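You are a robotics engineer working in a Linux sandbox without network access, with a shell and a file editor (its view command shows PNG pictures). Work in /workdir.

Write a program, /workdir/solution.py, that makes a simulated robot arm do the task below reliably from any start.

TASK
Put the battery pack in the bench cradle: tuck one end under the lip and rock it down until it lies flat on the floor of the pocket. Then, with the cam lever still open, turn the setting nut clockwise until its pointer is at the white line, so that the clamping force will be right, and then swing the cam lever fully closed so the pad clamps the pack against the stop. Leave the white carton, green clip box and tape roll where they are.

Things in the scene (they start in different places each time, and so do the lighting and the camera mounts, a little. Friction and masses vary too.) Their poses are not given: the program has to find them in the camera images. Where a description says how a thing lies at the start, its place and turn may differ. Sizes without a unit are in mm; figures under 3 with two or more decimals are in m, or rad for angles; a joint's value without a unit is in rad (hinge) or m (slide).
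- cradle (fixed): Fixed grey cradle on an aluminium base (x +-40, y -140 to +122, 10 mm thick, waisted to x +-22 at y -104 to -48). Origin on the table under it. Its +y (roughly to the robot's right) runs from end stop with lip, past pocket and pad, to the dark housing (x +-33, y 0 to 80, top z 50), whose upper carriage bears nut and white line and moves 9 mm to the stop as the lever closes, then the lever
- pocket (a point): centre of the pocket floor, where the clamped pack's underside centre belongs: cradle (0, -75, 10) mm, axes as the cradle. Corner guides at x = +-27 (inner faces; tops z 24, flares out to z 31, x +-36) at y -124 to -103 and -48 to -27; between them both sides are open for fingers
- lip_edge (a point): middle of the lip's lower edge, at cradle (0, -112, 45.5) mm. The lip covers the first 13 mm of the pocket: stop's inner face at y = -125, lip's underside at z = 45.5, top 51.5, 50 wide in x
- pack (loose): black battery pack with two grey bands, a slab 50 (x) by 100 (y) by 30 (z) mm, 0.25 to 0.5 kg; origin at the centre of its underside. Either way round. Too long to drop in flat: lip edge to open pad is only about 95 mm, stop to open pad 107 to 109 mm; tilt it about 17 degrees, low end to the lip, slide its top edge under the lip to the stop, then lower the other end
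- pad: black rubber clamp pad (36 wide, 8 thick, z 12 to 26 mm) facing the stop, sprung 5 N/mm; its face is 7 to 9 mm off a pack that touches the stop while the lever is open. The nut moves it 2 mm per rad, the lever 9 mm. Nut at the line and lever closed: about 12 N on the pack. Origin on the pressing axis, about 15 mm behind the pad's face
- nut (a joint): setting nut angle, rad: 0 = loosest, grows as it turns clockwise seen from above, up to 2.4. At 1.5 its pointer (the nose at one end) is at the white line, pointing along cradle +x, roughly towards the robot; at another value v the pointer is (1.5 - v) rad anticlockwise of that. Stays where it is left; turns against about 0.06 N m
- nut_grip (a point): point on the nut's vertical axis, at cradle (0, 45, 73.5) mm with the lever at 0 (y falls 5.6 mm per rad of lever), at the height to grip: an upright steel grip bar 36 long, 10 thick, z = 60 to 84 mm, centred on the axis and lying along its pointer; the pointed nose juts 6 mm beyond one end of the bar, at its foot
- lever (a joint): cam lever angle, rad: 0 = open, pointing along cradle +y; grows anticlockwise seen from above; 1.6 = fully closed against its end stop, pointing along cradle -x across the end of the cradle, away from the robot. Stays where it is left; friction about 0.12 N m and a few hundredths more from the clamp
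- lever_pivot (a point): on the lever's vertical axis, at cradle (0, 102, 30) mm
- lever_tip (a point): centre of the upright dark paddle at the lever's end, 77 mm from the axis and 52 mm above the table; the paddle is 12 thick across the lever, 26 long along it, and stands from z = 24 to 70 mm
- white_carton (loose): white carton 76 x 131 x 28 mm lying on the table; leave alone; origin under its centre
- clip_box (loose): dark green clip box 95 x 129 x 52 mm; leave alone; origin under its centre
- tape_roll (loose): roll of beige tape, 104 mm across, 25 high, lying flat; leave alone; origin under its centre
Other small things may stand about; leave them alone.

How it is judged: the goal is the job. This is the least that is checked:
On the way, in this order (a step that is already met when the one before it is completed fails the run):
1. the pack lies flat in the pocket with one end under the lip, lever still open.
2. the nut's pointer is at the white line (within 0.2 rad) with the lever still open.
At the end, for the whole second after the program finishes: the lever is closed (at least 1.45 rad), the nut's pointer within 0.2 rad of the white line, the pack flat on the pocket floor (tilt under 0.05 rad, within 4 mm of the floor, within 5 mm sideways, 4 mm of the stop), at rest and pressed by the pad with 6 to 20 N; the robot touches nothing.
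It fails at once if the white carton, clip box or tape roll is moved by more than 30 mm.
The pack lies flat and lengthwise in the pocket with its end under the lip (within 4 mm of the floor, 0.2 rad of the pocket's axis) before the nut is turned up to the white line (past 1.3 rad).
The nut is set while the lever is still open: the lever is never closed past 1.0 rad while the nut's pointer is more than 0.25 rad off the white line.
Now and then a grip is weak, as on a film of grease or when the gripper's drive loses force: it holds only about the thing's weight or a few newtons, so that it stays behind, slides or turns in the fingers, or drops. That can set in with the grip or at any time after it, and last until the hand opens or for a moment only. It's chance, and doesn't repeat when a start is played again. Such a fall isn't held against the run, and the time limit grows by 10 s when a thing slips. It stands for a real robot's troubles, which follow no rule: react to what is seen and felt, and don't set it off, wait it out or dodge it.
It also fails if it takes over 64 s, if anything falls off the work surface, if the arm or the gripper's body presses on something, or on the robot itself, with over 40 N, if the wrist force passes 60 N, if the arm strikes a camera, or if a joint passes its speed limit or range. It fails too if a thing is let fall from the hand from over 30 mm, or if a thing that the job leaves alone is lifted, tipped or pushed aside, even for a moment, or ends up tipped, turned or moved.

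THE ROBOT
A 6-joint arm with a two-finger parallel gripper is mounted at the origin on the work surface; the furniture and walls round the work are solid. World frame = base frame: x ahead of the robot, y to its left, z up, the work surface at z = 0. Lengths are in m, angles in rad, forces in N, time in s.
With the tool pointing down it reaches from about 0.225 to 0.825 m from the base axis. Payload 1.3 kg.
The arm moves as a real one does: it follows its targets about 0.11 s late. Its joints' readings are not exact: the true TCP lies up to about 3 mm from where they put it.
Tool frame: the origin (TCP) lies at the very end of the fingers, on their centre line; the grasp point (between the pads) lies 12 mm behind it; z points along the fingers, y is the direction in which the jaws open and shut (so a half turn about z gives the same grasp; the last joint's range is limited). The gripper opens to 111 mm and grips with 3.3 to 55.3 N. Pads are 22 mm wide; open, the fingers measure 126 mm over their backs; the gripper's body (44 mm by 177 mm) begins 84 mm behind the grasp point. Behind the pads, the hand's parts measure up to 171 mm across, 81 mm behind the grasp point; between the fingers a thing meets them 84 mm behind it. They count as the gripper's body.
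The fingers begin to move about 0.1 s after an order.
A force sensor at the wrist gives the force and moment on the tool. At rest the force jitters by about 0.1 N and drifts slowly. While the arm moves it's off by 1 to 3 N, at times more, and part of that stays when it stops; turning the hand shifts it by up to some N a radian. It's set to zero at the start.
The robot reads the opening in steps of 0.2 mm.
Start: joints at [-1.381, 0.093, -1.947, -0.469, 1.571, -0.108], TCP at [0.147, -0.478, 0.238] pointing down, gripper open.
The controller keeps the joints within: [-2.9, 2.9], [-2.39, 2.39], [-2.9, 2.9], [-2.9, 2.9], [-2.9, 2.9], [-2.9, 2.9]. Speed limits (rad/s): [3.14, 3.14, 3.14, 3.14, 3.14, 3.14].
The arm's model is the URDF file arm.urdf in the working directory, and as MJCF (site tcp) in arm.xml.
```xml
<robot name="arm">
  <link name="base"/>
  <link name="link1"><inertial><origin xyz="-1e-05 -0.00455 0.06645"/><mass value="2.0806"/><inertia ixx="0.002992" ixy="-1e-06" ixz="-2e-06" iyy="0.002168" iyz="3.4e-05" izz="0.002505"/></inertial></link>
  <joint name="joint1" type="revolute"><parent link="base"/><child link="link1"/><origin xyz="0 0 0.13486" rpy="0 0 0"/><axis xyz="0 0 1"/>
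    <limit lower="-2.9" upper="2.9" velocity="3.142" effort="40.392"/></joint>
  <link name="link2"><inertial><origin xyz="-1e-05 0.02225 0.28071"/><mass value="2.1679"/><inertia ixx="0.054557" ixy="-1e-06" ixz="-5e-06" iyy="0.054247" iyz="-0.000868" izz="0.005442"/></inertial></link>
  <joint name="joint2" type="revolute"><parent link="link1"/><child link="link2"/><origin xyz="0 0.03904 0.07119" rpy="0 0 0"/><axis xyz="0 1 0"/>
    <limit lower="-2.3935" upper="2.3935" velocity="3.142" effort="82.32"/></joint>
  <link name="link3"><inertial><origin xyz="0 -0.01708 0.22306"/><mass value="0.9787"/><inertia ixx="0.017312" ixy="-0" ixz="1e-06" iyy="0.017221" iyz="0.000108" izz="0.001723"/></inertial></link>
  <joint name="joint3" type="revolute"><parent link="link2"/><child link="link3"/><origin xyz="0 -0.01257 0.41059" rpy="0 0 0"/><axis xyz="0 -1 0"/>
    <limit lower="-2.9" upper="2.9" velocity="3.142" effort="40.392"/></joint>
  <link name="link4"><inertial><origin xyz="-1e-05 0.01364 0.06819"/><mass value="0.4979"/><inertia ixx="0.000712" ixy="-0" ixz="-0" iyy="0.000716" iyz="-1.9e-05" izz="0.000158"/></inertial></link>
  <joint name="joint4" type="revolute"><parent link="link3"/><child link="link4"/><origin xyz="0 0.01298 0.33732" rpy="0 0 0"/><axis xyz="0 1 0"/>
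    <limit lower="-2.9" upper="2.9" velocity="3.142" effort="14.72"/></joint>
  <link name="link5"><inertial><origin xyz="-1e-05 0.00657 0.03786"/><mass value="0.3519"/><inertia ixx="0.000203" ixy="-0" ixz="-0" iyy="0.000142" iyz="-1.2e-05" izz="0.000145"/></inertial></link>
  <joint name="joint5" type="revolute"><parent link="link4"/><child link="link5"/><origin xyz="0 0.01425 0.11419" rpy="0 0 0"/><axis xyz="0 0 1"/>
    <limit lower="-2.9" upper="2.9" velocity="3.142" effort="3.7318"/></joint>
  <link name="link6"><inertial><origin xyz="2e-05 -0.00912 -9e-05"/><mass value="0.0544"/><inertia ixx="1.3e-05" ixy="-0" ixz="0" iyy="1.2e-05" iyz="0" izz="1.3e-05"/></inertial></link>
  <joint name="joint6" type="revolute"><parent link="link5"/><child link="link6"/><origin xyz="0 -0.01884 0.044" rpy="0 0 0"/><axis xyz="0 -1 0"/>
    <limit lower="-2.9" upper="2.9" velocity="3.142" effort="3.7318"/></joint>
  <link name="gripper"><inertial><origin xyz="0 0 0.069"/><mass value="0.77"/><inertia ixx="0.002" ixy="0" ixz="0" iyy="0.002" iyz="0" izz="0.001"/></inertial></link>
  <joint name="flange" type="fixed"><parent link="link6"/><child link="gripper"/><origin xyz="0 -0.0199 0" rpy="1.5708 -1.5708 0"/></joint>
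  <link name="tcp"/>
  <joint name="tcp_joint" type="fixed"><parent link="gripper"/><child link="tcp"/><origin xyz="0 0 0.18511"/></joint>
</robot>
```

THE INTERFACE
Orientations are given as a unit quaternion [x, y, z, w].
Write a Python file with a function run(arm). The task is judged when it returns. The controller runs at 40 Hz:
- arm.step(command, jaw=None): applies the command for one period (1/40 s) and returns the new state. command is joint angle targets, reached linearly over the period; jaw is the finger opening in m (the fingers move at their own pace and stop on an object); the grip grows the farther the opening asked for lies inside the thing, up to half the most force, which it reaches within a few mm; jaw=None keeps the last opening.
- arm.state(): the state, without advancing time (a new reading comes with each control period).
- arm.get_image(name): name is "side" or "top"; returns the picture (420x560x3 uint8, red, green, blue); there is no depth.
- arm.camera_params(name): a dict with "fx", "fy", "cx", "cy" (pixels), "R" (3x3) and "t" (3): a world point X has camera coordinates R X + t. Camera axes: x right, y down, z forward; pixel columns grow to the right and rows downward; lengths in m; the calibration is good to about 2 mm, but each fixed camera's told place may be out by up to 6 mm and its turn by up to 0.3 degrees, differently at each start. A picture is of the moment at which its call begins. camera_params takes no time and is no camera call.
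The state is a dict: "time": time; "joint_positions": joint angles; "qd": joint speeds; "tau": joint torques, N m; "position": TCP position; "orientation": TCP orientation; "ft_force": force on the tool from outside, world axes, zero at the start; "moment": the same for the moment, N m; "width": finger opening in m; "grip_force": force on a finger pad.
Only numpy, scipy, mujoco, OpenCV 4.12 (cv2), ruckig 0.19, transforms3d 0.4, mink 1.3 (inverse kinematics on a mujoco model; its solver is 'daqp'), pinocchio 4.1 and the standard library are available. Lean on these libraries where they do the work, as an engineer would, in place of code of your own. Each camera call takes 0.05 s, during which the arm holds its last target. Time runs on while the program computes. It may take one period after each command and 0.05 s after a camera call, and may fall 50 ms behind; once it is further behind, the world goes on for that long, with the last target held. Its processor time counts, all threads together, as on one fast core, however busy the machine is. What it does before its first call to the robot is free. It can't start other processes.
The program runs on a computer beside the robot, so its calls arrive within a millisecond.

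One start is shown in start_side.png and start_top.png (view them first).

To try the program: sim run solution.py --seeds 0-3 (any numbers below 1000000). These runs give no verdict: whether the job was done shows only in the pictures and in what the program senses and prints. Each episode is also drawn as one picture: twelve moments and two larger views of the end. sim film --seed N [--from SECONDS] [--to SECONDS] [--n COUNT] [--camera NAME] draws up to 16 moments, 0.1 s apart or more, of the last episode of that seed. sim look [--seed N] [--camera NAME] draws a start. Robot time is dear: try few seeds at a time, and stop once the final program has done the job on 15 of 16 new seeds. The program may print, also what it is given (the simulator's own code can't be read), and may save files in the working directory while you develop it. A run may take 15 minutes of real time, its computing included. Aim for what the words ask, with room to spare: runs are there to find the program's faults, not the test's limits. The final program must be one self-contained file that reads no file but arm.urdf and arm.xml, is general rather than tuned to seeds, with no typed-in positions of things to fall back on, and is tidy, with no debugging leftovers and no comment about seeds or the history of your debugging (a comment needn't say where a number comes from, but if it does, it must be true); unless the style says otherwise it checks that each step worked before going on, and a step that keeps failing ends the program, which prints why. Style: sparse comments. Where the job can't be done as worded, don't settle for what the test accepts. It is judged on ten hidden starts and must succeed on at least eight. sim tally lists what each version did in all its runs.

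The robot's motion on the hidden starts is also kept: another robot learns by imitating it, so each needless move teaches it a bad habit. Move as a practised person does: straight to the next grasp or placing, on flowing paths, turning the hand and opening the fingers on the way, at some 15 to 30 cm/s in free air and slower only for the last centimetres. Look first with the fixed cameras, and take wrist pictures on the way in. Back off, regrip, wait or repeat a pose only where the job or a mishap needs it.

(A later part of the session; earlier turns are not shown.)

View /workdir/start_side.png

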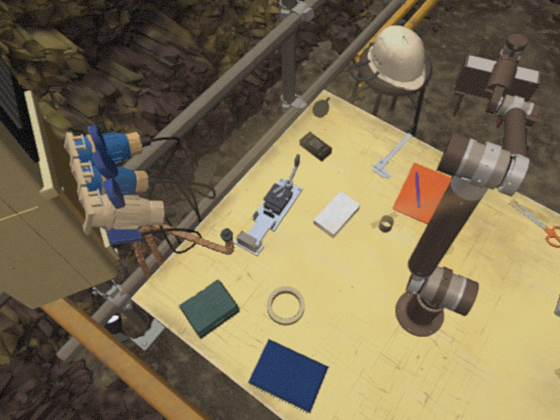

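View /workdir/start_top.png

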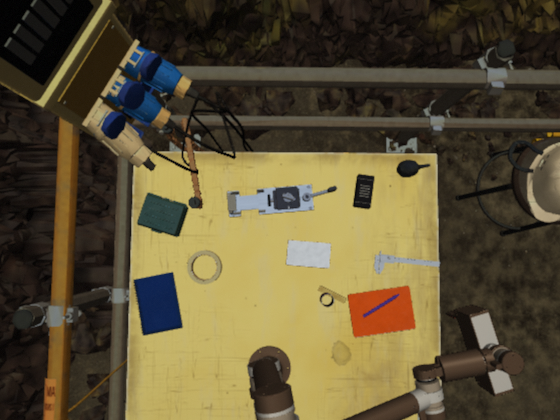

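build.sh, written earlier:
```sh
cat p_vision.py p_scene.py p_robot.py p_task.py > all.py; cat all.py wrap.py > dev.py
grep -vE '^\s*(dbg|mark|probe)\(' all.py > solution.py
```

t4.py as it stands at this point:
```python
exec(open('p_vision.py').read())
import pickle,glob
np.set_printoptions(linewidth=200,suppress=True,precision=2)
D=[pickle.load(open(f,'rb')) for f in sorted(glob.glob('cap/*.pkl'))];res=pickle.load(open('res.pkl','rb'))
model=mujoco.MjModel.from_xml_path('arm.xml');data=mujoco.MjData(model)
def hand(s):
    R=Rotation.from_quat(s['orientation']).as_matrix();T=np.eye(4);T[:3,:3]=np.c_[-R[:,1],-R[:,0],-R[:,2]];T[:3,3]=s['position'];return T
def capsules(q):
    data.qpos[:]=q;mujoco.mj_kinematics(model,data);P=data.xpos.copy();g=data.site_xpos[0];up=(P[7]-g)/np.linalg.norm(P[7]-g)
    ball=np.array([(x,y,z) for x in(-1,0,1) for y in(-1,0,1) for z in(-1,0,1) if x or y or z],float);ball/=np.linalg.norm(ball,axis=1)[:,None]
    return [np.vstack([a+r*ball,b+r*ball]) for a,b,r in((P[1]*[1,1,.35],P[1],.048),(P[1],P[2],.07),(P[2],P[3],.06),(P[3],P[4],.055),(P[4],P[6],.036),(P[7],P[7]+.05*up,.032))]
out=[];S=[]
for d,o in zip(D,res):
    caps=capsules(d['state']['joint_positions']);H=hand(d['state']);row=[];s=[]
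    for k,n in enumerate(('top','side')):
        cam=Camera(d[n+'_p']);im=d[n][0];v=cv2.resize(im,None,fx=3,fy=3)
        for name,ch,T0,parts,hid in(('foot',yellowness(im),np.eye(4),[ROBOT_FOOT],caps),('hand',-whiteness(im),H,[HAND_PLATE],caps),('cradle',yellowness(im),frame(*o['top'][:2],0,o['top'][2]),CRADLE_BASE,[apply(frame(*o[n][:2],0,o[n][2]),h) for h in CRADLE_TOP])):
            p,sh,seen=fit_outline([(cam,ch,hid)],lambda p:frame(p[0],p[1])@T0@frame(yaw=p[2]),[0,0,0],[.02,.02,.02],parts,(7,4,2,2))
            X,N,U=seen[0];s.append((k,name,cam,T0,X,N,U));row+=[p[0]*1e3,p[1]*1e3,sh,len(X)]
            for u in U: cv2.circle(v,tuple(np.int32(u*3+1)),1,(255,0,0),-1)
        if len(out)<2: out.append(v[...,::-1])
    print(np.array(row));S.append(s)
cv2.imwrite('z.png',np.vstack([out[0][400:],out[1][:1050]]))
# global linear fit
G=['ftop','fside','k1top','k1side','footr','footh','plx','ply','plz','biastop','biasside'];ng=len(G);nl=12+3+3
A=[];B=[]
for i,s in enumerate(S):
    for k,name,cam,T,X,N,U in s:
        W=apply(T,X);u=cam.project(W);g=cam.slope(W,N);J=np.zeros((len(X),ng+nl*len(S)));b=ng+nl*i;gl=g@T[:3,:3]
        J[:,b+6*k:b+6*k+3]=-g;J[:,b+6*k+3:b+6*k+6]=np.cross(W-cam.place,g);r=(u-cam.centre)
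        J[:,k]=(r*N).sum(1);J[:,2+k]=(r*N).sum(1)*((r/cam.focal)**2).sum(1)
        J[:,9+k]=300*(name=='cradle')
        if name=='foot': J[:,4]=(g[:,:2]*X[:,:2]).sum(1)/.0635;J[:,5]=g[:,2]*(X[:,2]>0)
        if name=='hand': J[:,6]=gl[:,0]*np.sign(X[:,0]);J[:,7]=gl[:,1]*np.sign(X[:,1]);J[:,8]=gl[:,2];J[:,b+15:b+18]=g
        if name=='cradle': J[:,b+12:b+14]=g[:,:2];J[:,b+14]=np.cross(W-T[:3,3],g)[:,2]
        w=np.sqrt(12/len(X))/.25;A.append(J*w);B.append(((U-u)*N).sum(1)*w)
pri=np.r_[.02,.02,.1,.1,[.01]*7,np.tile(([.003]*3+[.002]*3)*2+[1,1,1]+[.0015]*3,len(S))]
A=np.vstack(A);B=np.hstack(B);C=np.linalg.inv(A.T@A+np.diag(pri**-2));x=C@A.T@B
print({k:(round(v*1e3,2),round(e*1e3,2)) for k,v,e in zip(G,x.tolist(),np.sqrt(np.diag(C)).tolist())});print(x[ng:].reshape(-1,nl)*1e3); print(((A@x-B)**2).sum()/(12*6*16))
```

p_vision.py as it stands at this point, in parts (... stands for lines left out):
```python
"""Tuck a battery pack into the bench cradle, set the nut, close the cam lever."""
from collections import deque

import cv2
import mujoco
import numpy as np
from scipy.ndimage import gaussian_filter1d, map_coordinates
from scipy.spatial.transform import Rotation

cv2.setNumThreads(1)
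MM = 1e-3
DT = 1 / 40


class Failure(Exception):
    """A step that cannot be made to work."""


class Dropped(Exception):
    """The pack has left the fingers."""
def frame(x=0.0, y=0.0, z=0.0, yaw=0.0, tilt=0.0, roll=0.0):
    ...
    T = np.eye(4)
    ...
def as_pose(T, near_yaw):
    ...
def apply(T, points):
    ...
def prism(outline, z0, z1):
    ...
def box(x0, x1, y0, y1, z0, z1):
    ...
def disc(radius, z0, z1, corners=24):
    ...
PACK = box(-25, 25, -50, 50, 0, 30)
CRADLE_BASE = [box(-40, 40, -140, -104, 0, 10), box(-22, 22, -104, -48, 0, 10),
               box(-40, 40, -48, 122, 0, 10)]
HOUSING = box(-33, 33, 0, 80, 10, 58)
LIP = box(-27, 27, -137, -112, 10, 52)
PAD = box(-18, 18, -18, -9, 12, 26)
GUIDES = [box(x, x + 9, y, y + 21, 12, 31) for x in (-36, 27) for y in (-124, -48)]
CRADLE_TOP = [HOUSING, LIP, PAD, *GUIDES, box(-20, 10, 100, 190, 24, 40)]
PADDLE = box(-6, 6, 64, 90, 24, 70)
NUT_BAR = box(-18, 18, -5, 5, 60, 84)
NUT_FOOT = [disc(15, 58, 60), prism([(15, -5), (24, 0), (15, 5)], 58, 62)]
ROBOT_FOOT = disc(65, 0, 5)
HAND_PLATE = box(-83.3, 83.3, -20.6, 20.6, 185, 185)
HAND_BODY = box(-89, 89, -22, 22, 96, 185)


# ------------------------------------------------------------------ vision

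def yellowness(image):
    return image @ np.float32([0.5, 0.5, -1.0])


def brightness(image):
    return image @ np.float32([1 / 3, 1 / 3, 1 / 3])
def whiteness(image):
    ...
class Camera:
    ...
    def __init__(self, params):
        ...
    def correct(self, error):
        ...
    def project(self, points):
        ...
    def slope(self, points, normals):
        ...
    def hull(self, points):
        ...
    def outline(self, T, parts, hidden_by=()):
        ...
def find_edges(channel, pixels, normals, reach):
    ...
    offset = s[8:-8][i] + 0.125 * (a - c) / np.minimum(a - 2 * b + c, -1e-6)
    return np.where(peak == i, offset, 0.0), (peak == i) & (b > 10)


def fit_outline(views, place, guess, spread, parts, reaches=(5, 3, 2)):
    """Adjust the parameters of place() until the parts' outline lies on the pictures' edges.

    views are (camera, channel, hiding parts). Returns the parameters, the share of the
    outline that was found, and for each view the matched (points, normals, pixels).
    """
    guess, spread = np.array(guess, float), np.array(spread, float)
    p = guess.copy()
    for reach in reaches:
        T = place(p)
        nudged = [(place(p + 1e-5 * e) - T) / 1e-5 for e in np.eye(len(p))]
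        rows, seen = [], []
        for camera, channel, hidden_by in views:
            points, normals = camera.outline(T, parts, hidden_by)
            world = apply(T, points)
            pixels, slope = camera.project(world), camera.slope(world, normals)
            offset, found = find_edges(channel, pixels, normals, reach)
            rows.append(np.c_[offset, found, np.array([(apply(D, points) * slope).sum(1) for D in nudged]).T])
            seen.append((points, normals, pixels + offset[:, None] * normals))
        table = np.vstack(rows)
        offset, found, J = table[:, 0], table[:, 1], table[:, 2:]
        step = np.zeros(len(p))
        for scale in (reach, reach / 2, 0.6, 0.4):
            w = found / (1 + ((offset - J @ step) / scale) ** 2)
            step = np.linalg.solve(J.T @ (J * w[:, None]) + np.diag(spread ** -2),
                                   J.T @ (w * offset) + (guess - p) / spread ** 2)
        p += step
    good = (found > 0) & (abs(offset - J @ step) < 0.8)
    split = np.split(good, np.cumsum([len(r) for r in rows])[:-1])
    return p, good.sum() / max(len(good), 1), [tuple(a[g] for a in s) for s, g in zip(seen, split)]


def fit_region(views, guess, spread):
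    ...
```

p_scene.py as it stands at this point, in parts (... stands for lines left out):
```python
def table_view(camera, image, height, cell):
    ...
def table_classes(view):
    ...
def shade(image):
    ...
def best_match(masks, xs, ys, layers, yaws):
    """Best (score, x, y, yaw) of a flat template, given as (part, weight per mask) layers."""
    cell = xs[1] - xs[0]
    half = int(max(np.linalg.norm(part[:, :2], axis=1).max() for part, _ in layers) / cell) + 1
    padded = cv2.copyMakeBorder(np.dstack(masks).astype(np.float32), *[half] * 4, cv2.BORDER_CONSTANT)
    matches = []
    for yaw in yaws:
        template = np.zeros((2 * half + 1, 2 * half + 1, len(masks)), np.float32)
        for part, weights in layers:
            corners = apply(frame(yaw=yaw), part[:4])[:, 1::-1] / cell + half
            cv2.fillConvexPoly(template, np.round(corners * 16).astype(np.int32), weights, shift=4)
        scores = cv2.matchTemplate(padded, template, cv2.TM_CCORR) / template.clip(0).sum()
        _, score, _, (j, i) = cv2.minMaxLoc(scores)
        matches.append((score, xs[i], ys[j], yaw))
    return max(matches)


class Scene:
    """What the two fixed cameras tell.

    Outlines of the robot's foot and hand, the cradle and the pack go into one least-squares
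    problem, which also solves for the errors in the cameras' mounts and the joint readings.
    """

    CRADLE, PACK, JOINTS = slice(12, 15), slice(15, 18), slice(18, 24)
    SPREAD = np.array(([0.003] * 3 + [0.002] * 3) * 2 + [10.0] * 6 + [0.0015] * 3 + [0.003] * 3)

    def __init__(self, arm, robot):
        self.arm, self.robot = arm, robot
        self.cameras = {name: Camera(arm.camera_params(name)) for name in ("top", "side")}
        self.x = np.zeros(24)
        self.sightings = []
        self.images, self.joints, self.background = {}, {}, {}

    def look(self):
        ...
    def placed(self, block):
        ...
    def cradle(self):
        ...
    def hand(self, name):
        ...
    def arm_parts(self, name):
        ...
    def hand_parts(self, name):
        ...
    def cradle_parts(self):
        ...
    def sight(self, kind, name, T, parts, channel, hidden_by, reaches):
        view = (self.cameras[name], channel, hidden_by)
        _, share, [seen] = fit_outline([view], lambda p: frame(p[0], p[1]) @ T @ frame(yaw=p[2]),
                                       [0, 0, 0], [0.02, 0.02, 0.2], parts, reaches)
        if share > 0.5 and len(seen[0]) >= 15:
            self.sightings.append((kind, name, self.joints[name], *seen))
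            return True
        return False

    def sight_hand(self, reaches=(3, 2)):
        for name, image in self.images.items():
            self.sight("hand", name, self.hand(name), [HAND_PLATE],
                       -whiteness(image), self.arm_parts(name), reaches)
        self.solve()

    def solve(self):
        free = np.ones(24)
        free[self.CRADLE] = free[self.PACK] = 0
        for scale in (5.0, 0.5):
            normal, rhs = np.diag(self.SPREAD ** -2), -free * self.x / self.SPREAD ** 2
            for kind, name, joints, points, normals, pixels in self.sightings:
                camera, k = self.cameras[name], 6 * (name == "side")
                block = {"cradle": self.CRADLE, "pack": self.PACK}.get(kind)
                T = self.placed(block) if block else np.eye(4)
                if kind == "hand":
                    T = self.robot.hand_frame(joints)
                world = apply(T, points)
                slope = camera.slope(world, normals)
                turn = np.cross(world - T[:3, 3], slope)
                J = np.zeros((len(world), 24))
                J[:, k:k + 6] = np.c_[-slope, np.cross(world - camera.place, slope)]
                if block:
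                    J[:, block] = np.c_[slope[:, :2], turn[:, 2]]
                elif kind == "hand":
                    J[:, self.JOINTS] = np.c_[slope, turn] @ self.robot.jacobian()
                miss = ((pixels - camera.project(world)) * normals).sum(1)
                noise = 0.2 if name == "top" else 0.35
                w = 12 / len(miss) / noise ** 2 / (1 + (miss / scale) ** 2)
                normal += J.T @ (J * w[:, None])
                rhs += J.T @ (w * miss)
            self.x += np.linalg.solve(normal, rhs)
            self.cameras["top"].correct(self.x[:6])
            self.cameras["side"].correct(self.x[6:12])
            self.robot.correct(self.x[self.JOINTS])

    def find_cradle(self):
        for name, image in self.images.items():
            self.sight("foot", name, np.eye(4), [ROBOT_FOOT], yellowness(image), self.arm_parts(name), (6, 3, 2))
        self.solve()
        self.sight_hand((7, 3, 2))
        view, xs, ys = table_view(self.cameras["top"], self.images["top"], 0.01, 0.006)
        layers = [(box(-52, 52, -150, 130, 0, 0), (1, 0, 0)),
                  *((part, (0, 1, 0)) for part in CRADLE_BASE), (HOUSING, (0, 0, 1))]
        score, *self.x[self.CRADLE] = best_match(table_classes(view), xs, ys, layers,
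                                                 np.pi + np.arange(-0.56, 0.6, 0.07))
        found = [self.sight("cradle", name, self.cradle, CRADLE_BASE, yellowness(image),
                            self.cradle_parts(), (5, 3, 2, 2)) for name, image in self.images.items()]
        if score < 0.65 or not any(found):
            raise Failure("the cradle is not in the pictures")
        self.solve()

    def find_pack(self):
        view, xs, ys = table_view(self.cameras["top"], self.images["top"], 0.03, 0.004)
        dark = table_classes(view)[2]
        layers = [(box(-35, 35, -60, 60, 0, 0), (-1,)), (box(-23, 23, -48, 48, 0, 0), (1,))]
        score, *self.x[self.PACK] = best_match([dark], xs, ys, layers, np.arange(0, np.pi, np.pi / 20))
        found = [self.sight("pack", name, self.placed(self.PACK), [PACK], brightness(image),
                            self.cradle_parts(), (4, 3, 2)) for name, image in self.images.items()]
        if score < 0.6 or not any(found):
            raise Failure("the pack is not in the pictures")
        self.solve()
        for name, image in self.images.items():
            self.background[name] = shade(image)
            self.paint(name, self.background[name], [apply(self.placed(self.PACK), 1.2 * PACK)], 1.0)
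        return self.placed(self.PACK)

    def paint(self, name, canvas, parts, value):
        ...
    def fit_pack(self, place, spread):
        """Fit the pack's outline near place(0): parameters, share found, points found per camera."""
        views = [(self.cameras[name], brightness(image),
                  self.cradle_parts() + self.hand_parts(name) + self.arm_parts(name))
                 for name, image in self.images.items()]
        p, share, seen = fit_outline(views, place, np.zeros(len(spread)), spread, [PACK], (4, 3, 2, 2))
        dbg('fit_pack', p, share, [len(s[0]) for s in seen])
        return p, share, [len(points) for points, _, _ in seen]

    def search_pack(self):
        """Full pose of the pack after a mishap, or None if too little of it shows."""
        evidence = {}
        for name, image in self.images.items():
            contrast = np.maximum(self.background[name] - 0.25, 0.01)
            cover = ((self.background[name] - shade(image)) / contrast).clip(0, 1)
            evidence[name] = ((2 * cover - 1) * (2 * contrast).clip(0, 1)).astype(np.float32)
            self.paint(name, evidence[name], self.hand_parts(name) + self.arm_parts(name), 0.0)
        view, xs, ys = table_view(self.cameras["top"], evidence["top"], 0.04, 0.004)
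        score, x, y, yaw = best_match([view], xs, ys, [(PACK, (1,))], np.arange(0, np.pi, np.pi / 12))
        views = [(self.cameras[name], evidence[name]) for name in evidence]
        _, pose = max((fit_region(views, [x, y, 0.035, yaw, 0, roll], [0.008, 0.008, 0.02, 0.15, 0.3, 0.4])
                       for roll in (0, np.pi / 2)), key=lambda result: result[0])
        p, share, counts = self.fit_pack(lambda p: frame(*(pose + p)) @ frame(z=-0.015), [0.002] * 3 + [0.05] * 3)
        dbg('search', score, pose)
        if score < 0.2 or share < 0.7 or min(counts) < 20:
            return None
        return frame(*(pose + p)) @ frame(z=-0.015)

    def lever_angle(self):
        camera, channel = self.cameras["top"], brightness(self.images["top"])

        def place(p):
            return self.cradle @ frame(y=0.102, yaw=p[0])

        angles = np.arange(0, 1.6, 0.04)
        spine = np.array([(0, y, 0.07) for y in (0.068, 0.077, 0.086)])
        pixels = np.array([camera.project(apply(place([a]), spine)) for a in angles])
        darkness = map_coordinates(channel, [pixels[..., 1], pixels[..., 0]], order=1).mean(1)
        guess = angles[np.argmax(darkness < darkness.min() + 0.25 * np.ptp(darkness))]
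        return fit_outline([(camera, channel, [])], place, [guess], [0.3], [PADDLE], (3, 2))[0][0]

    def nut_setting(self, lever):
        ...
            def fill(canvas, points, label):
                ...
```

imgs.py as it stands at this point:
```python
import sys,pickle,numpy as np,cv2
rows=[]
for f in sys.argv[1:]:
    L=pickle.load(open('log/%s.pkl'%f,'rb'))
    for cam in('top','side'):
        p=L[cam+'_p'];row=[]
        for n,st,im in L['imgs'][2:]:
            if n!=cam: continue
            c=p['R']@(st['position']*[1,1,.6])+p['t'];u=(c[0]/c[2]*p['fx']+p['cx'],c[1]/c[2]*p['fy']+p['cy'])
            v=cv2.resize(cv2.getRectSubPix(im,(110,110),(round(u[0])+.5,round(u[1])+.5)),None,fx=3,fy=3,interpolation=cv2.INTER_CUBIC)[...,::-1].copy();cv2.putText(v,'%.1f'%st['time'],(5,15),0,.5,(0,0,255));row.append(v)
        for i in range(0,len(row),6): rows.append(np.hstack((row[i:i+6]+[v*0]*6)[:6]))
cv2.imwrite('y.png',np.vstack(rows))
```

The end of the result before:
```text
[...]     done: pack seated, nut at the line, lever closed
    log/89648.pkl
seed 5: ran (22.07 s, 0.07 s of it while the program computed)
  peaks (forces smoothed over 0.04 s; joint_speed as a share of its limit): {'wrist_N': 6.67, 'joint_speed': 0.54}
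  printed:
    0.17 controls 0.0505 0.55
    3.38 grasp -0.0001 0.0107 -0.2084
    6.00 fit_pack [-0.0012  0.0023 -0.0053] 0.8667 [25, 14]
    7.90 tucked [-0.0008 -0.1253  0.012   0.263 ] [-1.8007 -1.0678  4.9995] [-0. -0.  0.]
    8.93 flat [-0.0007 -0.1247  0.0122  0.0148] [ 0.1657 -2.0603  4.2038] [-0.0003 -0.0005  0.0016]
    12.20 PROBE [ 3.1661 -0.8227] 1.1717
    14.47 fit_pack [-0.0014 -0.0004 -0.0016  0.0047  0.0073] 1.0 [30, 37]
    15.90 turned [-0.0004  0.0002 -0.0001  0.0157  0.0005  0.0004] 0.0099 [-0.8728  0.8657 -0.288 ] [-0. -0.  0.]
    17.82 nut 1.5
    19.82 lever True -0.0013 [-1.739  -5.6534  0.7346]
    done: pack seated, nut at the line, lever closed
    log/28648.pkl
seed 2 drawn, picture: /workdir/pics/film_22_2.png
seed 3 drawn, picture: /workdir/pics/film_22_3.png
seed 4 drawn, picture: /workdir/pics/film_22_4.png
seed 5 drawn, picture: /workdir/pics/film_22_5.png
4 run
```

```bash
cd /workdir; python show.py 89648 3 19.5; cat > t6.py <<'E'
exec(open('all.py').read())
import pickle,glob,sys
np.set_printoptions(linewidth=200,suppress=True,precision=2)
def dbg(*a):pass
class A:
    def __init__(s,L):s.L=L;s.i=0
    def state(s):return s.L['imgs'][min(s.i,len(s.L['imgs'])-1)][1]
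    def get_image(s,n):s.i+=1;assert s.L['imgs'][s.i-1][0]==n;return s.L['imgs'][s.i-1][2]
    def camera_params(s,n):return s.L[n+'_p']
if __name__=='__main__':
  S=[]
  for f in sorted(glob.glob('log/*.pkl')):
    L=pickle.load(open(f,'rb'));a=A(L);r=Robot(a);s=Scene(a,r);s.look();s.find_cradle();s.find_pack()
    while a.i<len(L['imgs']): s.look();s.sight_hand()
    S.append(s);print(f,s.x[18:]*1e3)
    for kind,name,q,X,N,U in s.sightings:
        if kind=='hand':
            T=r.hand_frame(q);c=s.cameras[name];m=((U-c.project(apply(T,X)))*N).sum(1);e=abs(X[:,0])>.0832
            print('   ',name,T[:3,3],np.array([m[k].mean() if k.any() else np.nan for k in(e&(X[:,0]>0),e&(X[:,0]<0),~e&(X[:,1]>0),~e&(X[:,1]<0))]),len(X))
  G=['footr','footh','plx','ply','plz','plox','ploy','bt','bs','bpt','bps','plbs'];ng=len(G);nl=24;AA=[];B=[]
  for i,s in enumerate(S):
    for kind,name,q,X,N,U in s.sightings:
        k=int(name=='side');cam=s.cameras[name];T=s.robot.hand_frame(q) if kind=='hand' else s.cradle if kind=='cradle' else s.placed(s.PACK) if kind=='pack' else np.eye(4)
        W=apply(T,X);u=cam.project(W);g=cam.slope(W,N);J=np.zeros((len(X),ng+nl*len(S)));b=ng+nl*i;gl=g@T[:3,:3];tn=np.cross(W-T[:3,3],g)
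        J[:,b+6*k:b+6*k+3]=-g;J[:,b+6*k+3:b+6*k+6]=np.cross(W-cam.place,g)
        if kind=='foot': J[:,0]=(g[:,:2]*X[:,:2]).sum(1)/.0635;J[:,1]=g[:,2]*(X[:,2]>0)
        if kind=='hand': J[:,2]=gl[:,0]*np.sign(X[:,0]);J[:,3]=gl[:,1]*np.sign(X[:,1]);J[:,4]=gl[:,2];J[:,5:7]=gl[:,:2];J[:,b+18:b+24]=np.c_[g,tn]@s.robot.jacobian();J[:,11]=300*k
        if kind=='cradle': J[:,b+12:b+14]=g[:,:2];J[:,b+14]=tn[:,2];J[:,7+k]=300
        if kind=='pack': J[:,b+15:b+17]=g[:,:2];J[:,b+17]=tn[:,2];J[:,9+k]=300
        w=np.sqrt(12/len(X))/(.2,.35)[k];AA.append(J*w);B.append(((U-u)*N).sum(1)*w)
  pri=np.r_[[.01]*ng,np.tile(Scene.SPREAD,len(S))];x0=np.r_[np.zeros(ng),np.hstack([s.x*(Scene.SPREAD<1) for s in S])]
  AA=np.vstack(AA);B=np.hstack(B);C=np.linalg.inv(AA.T@AA+np.diag(pri**-2));x=C@(AA.T@B-x0/pri**2)
  print({k:(round(v*1e3,2),round(e*1e3,2)) for k,v,e in zip(G,x.tolist(),np.sqrt(np.diag(C)).tolist())});print((x+x0)[ng:].reshape(-1,nl)*1e3)
E
python t6.py 2>/dev/null
```

View /workdir/z.png

```text
log/18283.pkl [-0.43  0.75  3.45 -0.22 -0.11  1.18]
    side [ 0.15 -0.48  0.24] [-0.17  0.17  0.18  0.09] 76
    top [ 0.15 -0.48  0.24] [-0.2  -0.05 -0.07 -0.15] 91
    side [ 0.48 -0.26  0.01] [ 0.    0.19  0.25 -0.31] 52
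    top [ 0.48 -0.26  0.01] [-0.01 -0.03 -0.18  0.04] 79
    side [ 0.6  -0.    0.08] [  nan  0.17 -0.06  0.08] 30
    top [ 0.6  -0.    0.08] [  nan -0.   -0.02 -0.02] 39
    side [0.6  0.   0.07] [ nan 0.14 0.06 0.07] 28
    top [0.6  0.   0.07] [  nan -0.03 -0.03 -0.05] 38
    side [0.6  0.   0.07] [ nan 0.09 0.26 0.05] 28
    top [0.6  0.   0.07] [  nan -0.01 -0.03 -0.08] 38
    side [ 0.61 -0.1   0.07] [ nan 0.2  0.03 0.14] 30
    top [ 0.61 -0.1   0.07] [  nan  0.04 -0.02  0.03] 39
    side [ 0.6  -0.24  0.05] [ 0.05  0.28  0.22 -0.12] 47
    top [ 0.6  -0.24  0.05] [-0.1   0.02 -0.06  0.01] 75
log/28648.pkl [-1.94  2.07  1.62 -0.45 -0.19  0.66]
    side [ 0.15 -0.48  0.24] [-0.   -0.22  0.08  0.19] 76
    top [ 0.15 -0.48  0.24] [-0.18  0.04 -0.09 -0.08] 92
    side [ 0.52 -0.23  0.01] [  nan -0.18  0.01  0.16] 32
    top [ 0.52 -0.23  0.01] [-0.14  0.08 -0.04 -0.04] 44
    side [0.47 0.1  0.08] [ 0.08  0.01  0.04 -0.01] 57
    top [0.47 0.1  0.08] [  nan  0.04 -0.13 -0.13] 42
    side [ 0.46 -0.    0.07] [-0.05  0.2  -0.72  0.07] 47
    top [ 0.46 -0.    0.07] [-0.11 -0.03 -0.2  -0.16] 66
    side [ 0.43 -0.14  0.05] [-0.15  0.01  0.15 -0.28] 56
    top [ 0.43 -0.14  0.05] [-0.01 -0.07 -0.16 -0.13] 76
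log/28942.pkl [-1.55  1.23  3.56  1.39  0.87  1.74]
    side [ 0.15 -0.48  0.24] [0.04 0.02 0.13 0.06] 77
    top [ 0.15 -0.48  0.24] [-0.17 -0.11 -0.13 -0.17] 93
    side [ 0.57 -0.16  0.01] [-0.02  0.14  0.18 -0.28] 49
    top [ 0.57 -0.16  0.01] [-0.03  0.01 -0.31  0.01] 78
    side [0.47 0.03 0.09] [-0.06  0.13  0.04  0.04] 50
    top [0.47 0.03 0.09] [  nan -0.   -0.03 -0.13] 44
    side [0.47 0.03 0.04] [-0.17  0.2  -0.28  0.04] 49
    top [0.47 0.03 0.04] [  nan  0.04 -0.   -0.06] 43
    side [0.47 0.05 0.04] [ 0.03  0.13 -0.27  0.06] 50
    top [0.47 0.05 0.04] [  nan  0.02 -0.02 -0.  ] 46
    side [0.47 0.05 0.11] [-0.07  0.05 -0.08 -0.04] 52
    top [0.47 0.05 0.11] [  nan -0.05 -0.28 -0.06] 49
log/77757.pkl [-1.07  1.79  2.46 -1.76  1.47 -0.05]
    side [ 0.15 -0.48  0.24] [-0.11 -0.07  0.15 -0.03] 76
    top [ 0.15 -0.48  0.24] [-0.2  -0.07 -0.14 -0.15] 91
    side [ 0.44 -0.25  0.01] [  nan -0.02 -0.13  0.1 ] 40
    top [ 0.44 -0.25  0.01] [-0.19 -0.07 -0.16 -0.21] 63
    side [0.59 0.02 0.08] [0.18 0.27 0.26 0.04] 40
    top [0.59 0.02 0.08] [ nan 0.09 0.03 0.08] 39
    side [0.59 0.02 0.08] [-0.11  0.21 -0.01  0.03] 40
    top [0.59 0.02 0.08] [ nan 0.03 0.03 0.04] 39
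    side [0.59 0.02 0.08] [0.12 0.23 0.36 0.03] 39
    top [0.59 0.02 0.08] [ nan 0.07 0.01 0.07] 38
    side [ 0.57 -0.07  0.07] [-0.    0.43   nan  0.06] 34
    top [ 0.57 -0.07  0.07] [-0.16  0.   -0.13 -0.24] 56
    side [ 0.53 -0.21  0.05] [-0.03  0.03  0.17 -0.17] 52
    top [ 0.53 -0.21  0.05] [-0.09 -0.03 -0.12 -0.16] 77
log/85482.pkl [-0.89  2.13  3.35 -1.37 -0.34  3.87]
    side [ 0.15 -0.48  0.24] [-0.04  0.09  0.16  0.04] 73
    top [ 0.15 -0.48  0.24] [-0.26 -0.04 -0.18 -0.13] 92
    side [ 0.44 -0.37  0.01] [ 0.05   nan  0.22 -0.23] 39
    top [ 0.44 -0.37  0.01] [-0.14 -0.08 -0.39 -0.12] 76
    side [ 0.55 -0.09  0.09] [ nan 0.18 0.17 0.02] 37
    top [ 0.55 -0.09  0.09] [-0.22 -0.06 -0.22 -0.28] 55
    side [ 0.55 -0.09  0.04] [ nan 0.16 0.25 0.05] 37
    top [ 0.55 -0.09  0.04] [-0.11  0.02 -0.2  -0.26] 53
    side [ 0.54 -0.08  0.04] [ nan 0.1  0.02 0.08] 36
    top [ 0.54 -0.08  0.04] [-0.14  0.01 -0.09 -0.27] 50
    side [ 0.54 -0.07  0.11] [ nan 0.15 0.19 0.1 ] 37
    top [ 0.54 -0.07  0.11] [  nan  0.   -0.15 -0.11] 48
log/89648.pkl [-1.56  1.26  1.87  0.53  0.6  -0.4 ]
    side [ 0.15 -0.48  0.24] [ 0.07 -0.11  0.08  0.14] 72
    top [ 0.15 -0.48  0.24] [-0.17 -0.   -0.09 -0.16] 93
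    side [ 0.44 -0.21  0.01] [ 0.09 -0.08   nan  0.12] 39
    top [ 0.44 -0.21  0.01] [-0.13 -0.04 -0.2   0.04] 66
    side [ 0.59 -0.1   0.08] [  nan  0.23 -0.   -0.02] 22
    top [ 0.59 -0.1   0.08] [  nan  0.01  0.01 -0.07] 41
    side [ 0.57 -0.2   0.07] [ 0.09   nan   nan -0.01] 25
    top [ 0.57 -0.2   0.07] [-0.08  0.   -0.19 -0.06] 66
    side [ 0.54 -0.34  0.05] [ 0.1   0.1   0.23 -0.21] 44
    top [ 0.54 -0.34  0.05] [-0.05  0.02 -0.06 -0.07] 73
{'footr': (-0.4, 0.11), 'footh': (-0.39, 3.25), 'plx': (-0.27, 0.06), 'ply': (-0.28, 0.03), 'plz': (-0.56, 0.24), 'plox': (-0.23, 0.08), 'ploy': (0.06, 0.08), 'bt': (-0.27, 0.08), 'bs': (-0.96, 0.15), 'bpt': (-0.67, 0.08), 'bps': (-2.0, 0.14), 'plbs': (0.48, 0.08)}
[[-1.07  3.25 -3.87 -1.51  0.68  0.75  0.46 -2.   -2.65 -2.8  -1.58 -1.21 -0.96  0.21 -0.89 -0.96  0.44  6.95 -0.47  0.03  1.52 -0.81  0.19  1.8 ]
 [ 1.22 -0.61 -0.25  0.15 -1.76 -3.82 -0.06 -1.26 -2.98  1.04 -0.08  0.28 -0.89  0.19 -0.5  -0.93  0.85 -6.04 -1.86  1.17 -0.4  -0.53  0.18  0.76]
 [-4.23  0.32 -3.7   0.92  0.23 -3.67  0.27 -1.11  2.81  2.57  3.35  0.98 -0.81  0.16 -0.62 -1.14  0.2  11.69 -1.5   0.54  1.53 -0.03  0.95  2.67]
 [-2.21  2.29 -5.04  2.71 -2.06 -1.68 -4.21 -3.48  1.42  3.12 -2.89  1.05 -0.99  0.32 -1.24 -0.82  0.85 -2.82 -1.    0.43  0.35 -2.49  2.78 -0.29]
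 [ 3.07 -1.95  1.36  3.86  0.43 -0.53 -0.29  2.33 -0.44 -0.25  0.28 -1.42 -0.94  0.25 -1.4  -1.09  0.62 10.92 -0.99  1.48  1.71 -2.69 -0.82  3.52]
 [ 2.9  -2.01  2.83  1.98  0.37 -4.25 -1.65  3.06 -0.1   0.63  1.67  1.73 -0.95  0.4  -1.3  -0.69  0.45  0.74 -1.51  0.86  0.01 -0.85  0.24  0.62]]
```

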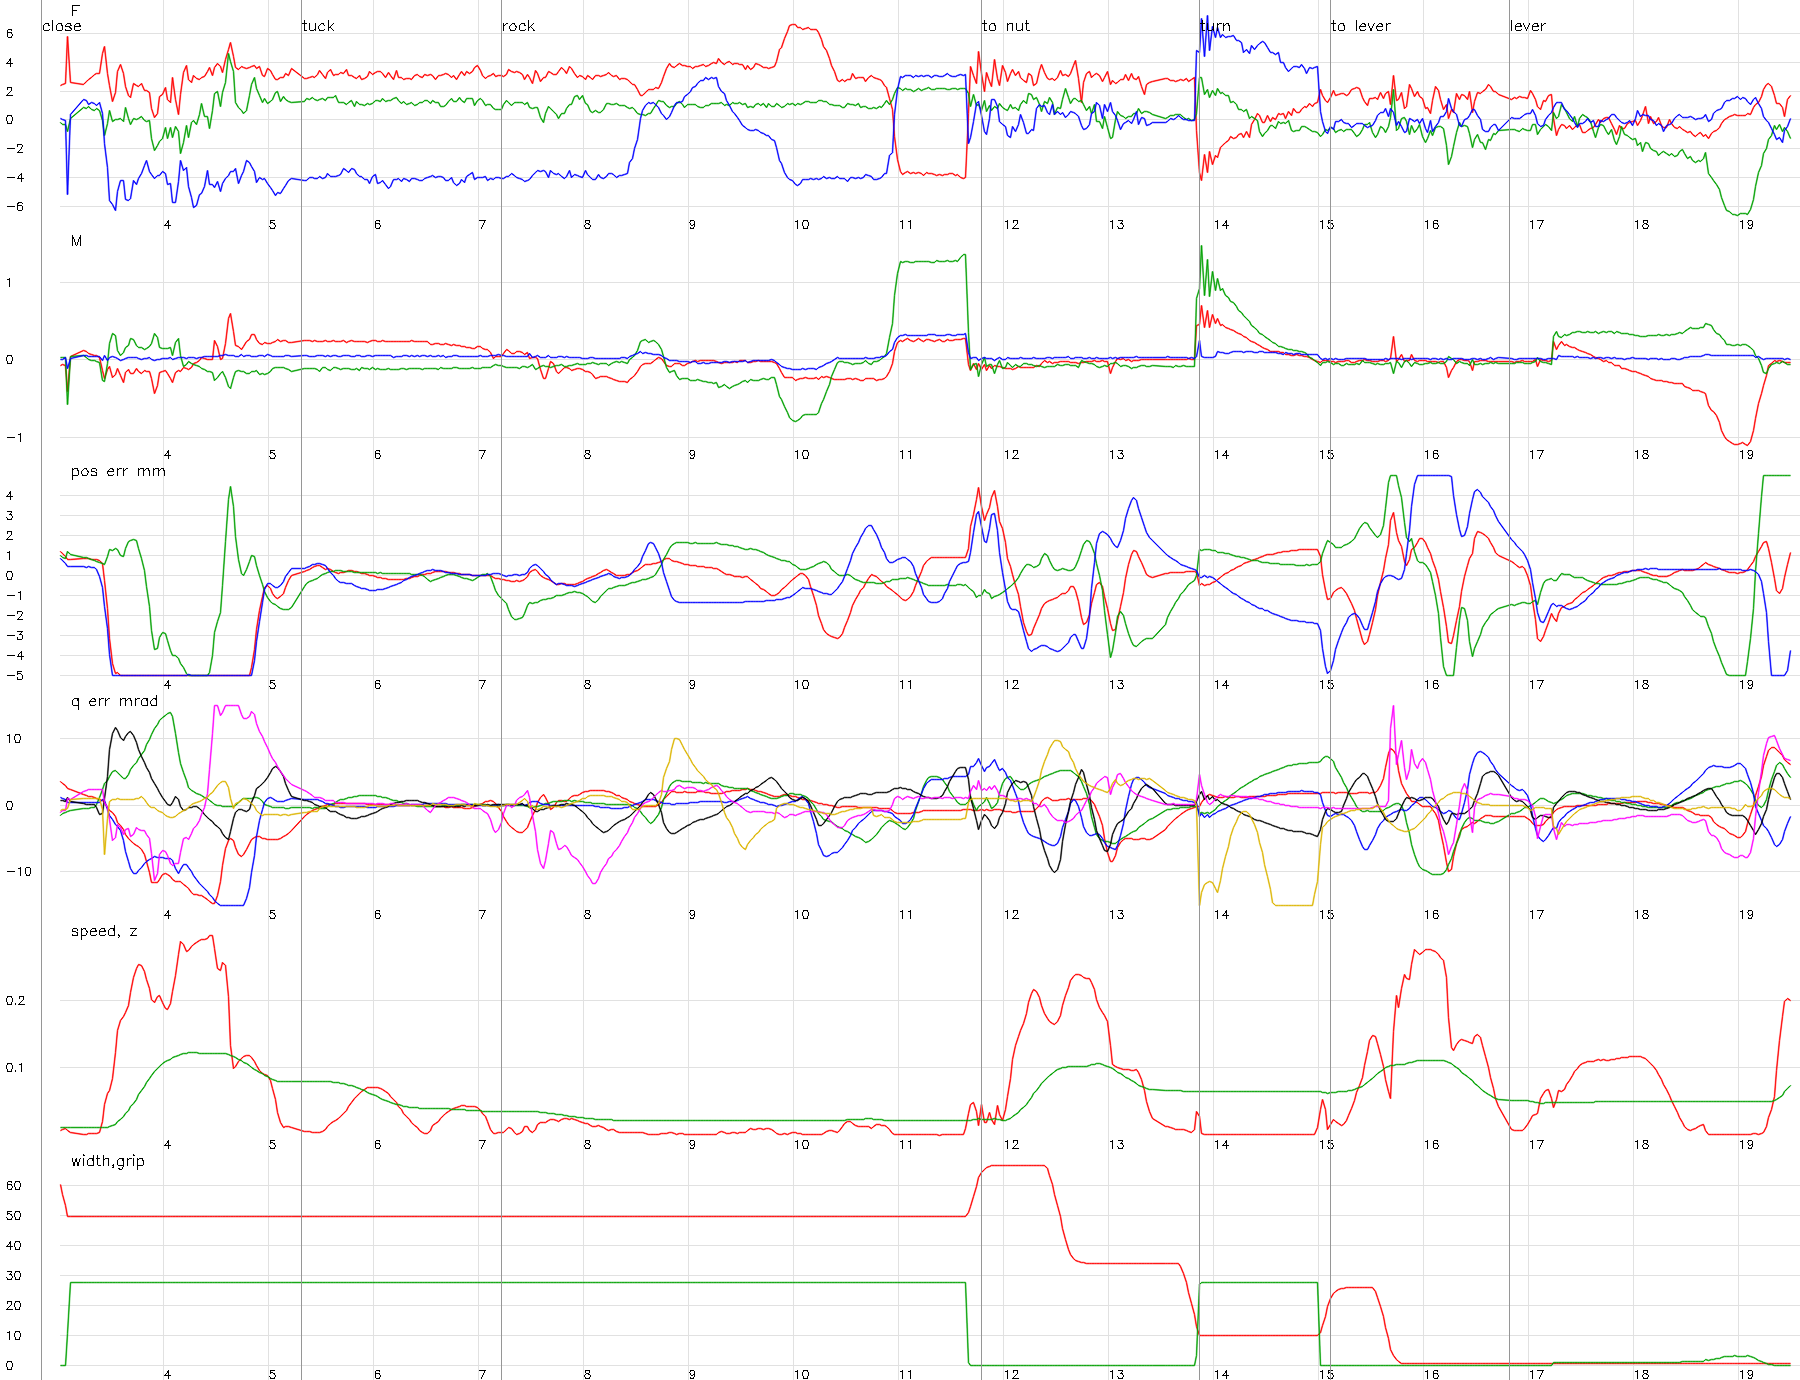

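```bash
cd /workdir; python - <<'E'
s=open('p_vision.py').read()
s=s.replace('''def yellowness(image)''','''def linear(image):
    """Undo the display gamma: lens blur shifts no edge in linear light."""
    return cv2.LUT(image, np.float32(255 * (np.arange(256) / 255) ** GAMMA))


def yellowness(image)''').replace("DT = 1 / 40\n","DT = 1 / 40\nGAMMA = 2.2\n")
open('p_vision.py','w').write(s)
s=open('p_scene.py').read()
s=s.replace("[ROBOT_FOOT], yellowness(image)","[ROBOT_FOOT], yellowness(linear(image))").replace("-whiteness(image)","-whiteness(linear(image))").replace("CRADLE_BASE, yellowness(image)","CRADLE_BASE, yellowness(linear(image))").replace("[PACK], brightness(image)","[PACK], brightness(linear(image))").replace("(self.cameras[name], brightness(image),","(self.cameras[name], brightness(linear(image)),")
open('p_scene.py','w').write(s)
E
sh build.sh; for g in 1.5 2.2; do sed "s/^np.set_print/GAMMA=$g;&/" t6.py > t6g.py; python t6g.py 2>/dev/null | tail -7; done
```

```text
{'footr': (-0.12, 0.11), 'footh': (0.7, 3.18), 'plx': (-0.6, 0.06), 'ply': (-0.65, 0.03), 'plz': (0.26, 0.23), 'plox': (-0.14, 0.08), 'ploy': (0.05, 0.08), 'bt': (-0.23, 0.08), 'bs': (-0.92, 0.15), 'bpt': (-0.17, 0.08), 'bps': (-1.49, 0.14), 'plbs': (0.39, 0.08)}
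[[-1.16  3.15 -3.26 -1.56  0.7   0.78 -0.15 -1.83 -2.18 -2.67 -1.28 -1.44 -1.08  0.21 -0.39 -0.81  0.4   0.03 -0.66  0.25  1.49 -0.44 -0.53  1.67]
 [ 1.07 -0.68  0.3   0.09 -1.66 -4.    0.21 -0.32 -2.44  1.68 -0.21  0.55 -0.92  0.03 -0.01 -0.86  0.6   0.15 -1.78  0.88 -0.29 -0.34  0.06  0.8 ]
 [-3.98  0.24 -3.53  0.97 -0.06 -3.68  0.51 -1.28  3.41  2.48  3.02  0.96 -0.85  0.1  -0.17 -0.96  0.36  1.16 -1.48  0.6   1.13 -0.78  0.29  3.79]
 [-2.37  1.74 -4.37  2.21 -2.01 -1.75 -4.09 -3.37  2.22  3.12 -3.08  1.   -1.12  0.21 -0.68 -0.79  0.61 -1.63 -1.01  0.52  0.58 -1.26  1.79 -0.32]
 [ 2.99 -1.58  1.09  4.1   0.35 -0.5  -0.48  2.06 -0.33 -0.34  0.27 -1.59 -1.04  0.31 -0.97 -0.77  0.64  1.71 -1.11  0.76  1.01 -0.81 -0.29  2.1 ]
 [ 2.8  -2.06  3.19  1.9   0.4  -4.3  -1.48  3.02  0.68  0.46  1.49  1.81 -0.77  0.31 -0.9  -0.54  0.29  0.76 -1.46  0.84 -0.07 -0.12 -0.36  0.99]]
{'footr': (0.17, 0.11), 'footh': (2.41, 3.17), 'plx': (-0.98, 0.06), 'ply': (-1.03, 0.03), 'plz': (1.23, 0.23), 'plox': (-0.07, 0.08), 'ploy': (0.0, 0.08), 'bt': (-0.15, 0.08), 'bs': (-0.76, 0.15), 'bpt': (0.43, 0.08), 'bps': (-0.9, 0.14), 'plbs': (0.31, 0.08)}
[[-1.28  2.83 -2.75 -1.79  0.69  0.72 -0.55 -1.79 -1.79 -2.63 -1.23 -1.71 -1.11  0.12 -0.2  -0.75  0.41  0.67 -0.87  0.86  1.32  0.6  -1.38  1.73]
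 [ 0.99 -0.75  1.1   0.04 -1.59 -4.11  0.38  0.27 -1.58  1.94 -0.36  0.66 -0.84 -0.21  0.2  -0.8   0.29 -0.16 -1.76  0.97 -0.14  0.26 -0.27  0.74]
 [-3.64  0.18 -3.38  1.02 -0.42 -3.74  0.96 -1.28  3.93  2.5   2.54  1.04 -0.69 -0.05  0.25 -0.66  0.25  1.48 -1.4   0.67  0.54 -1.05 -0.7   5.6 ]
 [-3.    0.6  -2.58  1.17 -1.48 -2.05 -3.48 -2.42  3.53  3.6  -3.48  1.27 -1.05 -0.03  0.27 -0.69  0.37 -0.7  -0.87  0.67  1.46 -0.63  0.52  0.11]
 [ 3.19 -0.65  0.76  4.78  0.01 -0.46 -0.22  1.8  -0.09 -0.48 -0.08 -1.57 -0.95  0.21 -0.19 -0.6   0.53  0.64 -1.14 -0.06  0.02  0.93  0.06  0.54]
 [ 2.5  -2.27  4.08  1.67  0.62 -4.45 -1.13  3.36  1.77  0.46  1.17  1.92 -0.48  0.07 -0.38 -0.33  0.05  0.57 -1.4   0.82 -0.02  0.57 -1.12  1.36]]
```

```bash
cd /workdir; python - <<'E'
s=open('p_vision.py').read()
a=s.index('def linear(');b=s.index('def yellowness');s=s[:a]+s[b:];s=s.replace("GAMMA = 2.2\n","")
s=s.replace("views are (camera, channel, hiding parts).","views are (camera, channel, hiding parts, edge offset).")
s=s.replace("for camera, channel, hidden_by in views","for camera, channel, hidden_by, bleed in views").replace("np.c_[offset, found,","np.c_[offset - bleed, found,")
s=s.replace("box(-83.3, 83.3, -20.6, 20.6, 185, 185)","box(-83, 83, -20.3, 20.3, 185, 185)")
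open('p_vision.py','w').write(s)
s=open('p_scene.py').read()
s=s.replace("linear(image)","image")
s=s.replace("errors in the cameras' mounts and the joint readings.","errors in the cameras' mounts and the joint readings,\n    and for how far each kind of edge seems shifted by bright parts bleeding into dark ones.")
s=s.replace('''[0.0015] * 3 + [0.003] * 3)
''','''[0.0015] * 3 + [0.003] * 3 + [0.5] * 8)
    BLEED = {key: 24 + i for i, key in enumerate(product(("foot", "hand", "cradle", "pack"), ("top", "side")))}
''').replace("np.zeros(24)","np.zeros(len(self.SPREAD))").replace("np.ones(24)","np.ones(len(self.x))").replace("(len(world), 24)","(len(world), len(self.x))")
s=s.replace("view = (self.cameras[name], channel, hidden_by)","view = (self.cameras[name], channel, hidden_by, self.x[self.BLEED[kind, name]])")
s=s.replace("                miss = ((pixels - camera.project(world)) * normals).sum(1)\n","                bleed = self.BLEED[kind, name]\n                J[:, bleed] = 1\n                miss = ((pixels - camera.project(world)) * normals).sum(1) - self.x[bleed]\n")
s=s.replace("[(camera, channel, [])]","[(camera, channel, [], 0.0)]")
s=s.replace("self.hand_parts(name) + self.arm_parts(name))\n                 for","self.hand_parts(name) + self.arm_parts(name),\n                  self.x[self.BLEED[\"pack\", name]])\n                 for")
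open('p_scene.py','w').write(s)
s=open('p_vision.py').read().replace("from collections import deque\n","from collections import deque\nfrom itertools import product\n");open('p_vision.py','w').write(s)
E
sh build.sh; cat > t7.py <<'E'
exec(open('t6.py').read().split("if __name__")[0])
for f,(t0,t1) in {'77757':(16.6,18.6),'89648':(9.2,11.2),'28648':(9.6,12.2),'18283':(18.2,20.5),'28942':(0,0),'85482':(0,0)}.items():
    L=pickle.load(open('log/%s.pkl'%f,'rb'));a=A(L);r=Robot(a);s=Scene(a,r);s.look();s.find_cradle();s.find_pack()
    s.look();s.sight_hand();P=s.placed(s.PACK);g=as_pose(np.linalg.inv(P)@s.hand('top'),0)
    if abs(g[3])>1: g=as_pose(np.linalg.inv(P@frame(yaw=np.pi))@s.hand('top'),0)
    G=frame(0,g[1],g[2],0,g[4])
    s.look();r.state=L['imgs'][4][1];s.sight_hand()
    xs=[(np.linalg.inv(s.cradle)@r.hand_frame(st['joint_positions'])@np.linalg.inv(G)@frame(z=.007))[0,3] for _,_,st in L['steps'] if t0<st['time']<t1] or [0]
    print(f,'probe',np.array([max(xs),min(xs),(max(xs)+min(xs))/2])*1e3,s.x[24:],s.x[18:24]*1e3)
    h=s.hand('side');print('   ',(s.hand('top')-h)[:3,3]*1e3,*[(np.array(p)*1e3,round(sh,2),c) for p,sh,c in [s.fit_pack(lambda p:h@frame(0,p[0],p[1],0,p[2])@np.linalg.inv(G),[.004,.004,.08]),s.fit_pack(lambda p:h@frame(p[3],p[0],p[1],0,p[2])@np.linalg.inv(G),[.004,.004,.08,.002])]])
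    if t0:
        a.i=len(L['imgs'])-4;r.state=a.state();s.look();seat=s.cradle@frame(0,-.075,.01);p,sh,c=s.fit_pack(lambda p:seat@frame(*p),[0.002, 0.003, 0.003, 0.03, 0.05]);print('    seat',p*1e3,sh,c)
E
python t7.py
```

```text
77757 probe [ 3.01 -0.91  1.05] [-0.13 -0.28  0.01  0.14 -0.08 -0.29 -0.19 -0.38] [-1.15  0.85  0.67 -0.28  1.44  1.3 ]
    [0.04 0.23 0.01] (array([-1.45,  2.71, -5.19]), np.float64(0.92), [25, 22]) (array([ -1.52,   1.77, -12.53,  -0.49]), np.float64(0.92), [25, 22])
    seat [-1.26  0.71 -1.49 -1.76 -1.19] 1.0 [28, 28]
89648 probe [ 2.74 -1.34  0.7 ] [-0.22 -0.29  0.03  0.13 -0.13 -0.37 -0.14 -0.46] [-1.54  0.04  0.03  1.52  0.27  1.21]
    [0.23 0.39 0.16] (array([-0.83,  1.49, -8.31]), np.float64(0.91), [24, 8]) (array([-0.65,  0.82, -9.49, -0.37]), np.float64(0.91), [24, 8])
    seat [-1.46  1.38 -1.26 -2.45 -4.54] 0.9814814814814815 [24, 29]
28648 probe [ 3.16 -0.89  1.13] [ 0.09 -0.05  0.04  0.14 -0.03 -0.28 -0.08 -0.61] [-1.93  0.94  0.48 -0.08 -0.32  1.75]
    [0.13 0.12 0.  ] (array([-1.83,  1.63, -4.07]), np.float64(1.0), [32, 14]) (array([-1.68,  0.88,  6.87, -0.55]), np.float64(1.0), [32, 15])
    seat [-1.33  0.01 -0.36 -0.41 -1.6 ] 1.0 [29, 37]
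18283 probe [2.63 1.   1.81] [-0.2  -0.17  0.05  0.22 -0.16 -0.3  -0.18 -0.71] [-0.69  0.36  1.56  0.88  0.61  0.56]
    [ 0.1   0.42 -0.01] (array([-0.92,  1.25,  9.04]), np.float64(0.79), [20, 11]) (array([-0.61,  0.13,  7.77, -0.55]), np.float64(0.79), [20, 11])
    seat [  0.7    1.45  -0.23   1.75 -10.13] 1.0 [24, 39]
28942 probe [0. 0. 0.] [-0.3  -0.26  0.    0.14  0.03 -0.26 -0.28 -0.63] [-1.63  0.6   1.07 -0.11  0.11  1.09]
    [-0.01  0.03 -0.06] (array([-1.16,  0.87,  2.14]), np.float64(1.0), [29, 17]) (array([-1.1 ,  0.32,  4.3 , -0.38]), np.float64(1.0), [29, 17])
85482 probe [0. 0. 0.] [-0.12 -0.18 -0.11  0.17 -0.1  -0.29 -0.31 -0.68] [-1.3   0.76  0.26 -1.28 -0.6   1.62]
    [-0.01  0.   -0.04] (array([-0.35,  0.57,  6.29]), np.float64(1.0), [27, 9]) (array([-0.1 , -0.07,  9.18, -0.28]), np.float64(1.0), [27, 9])
```

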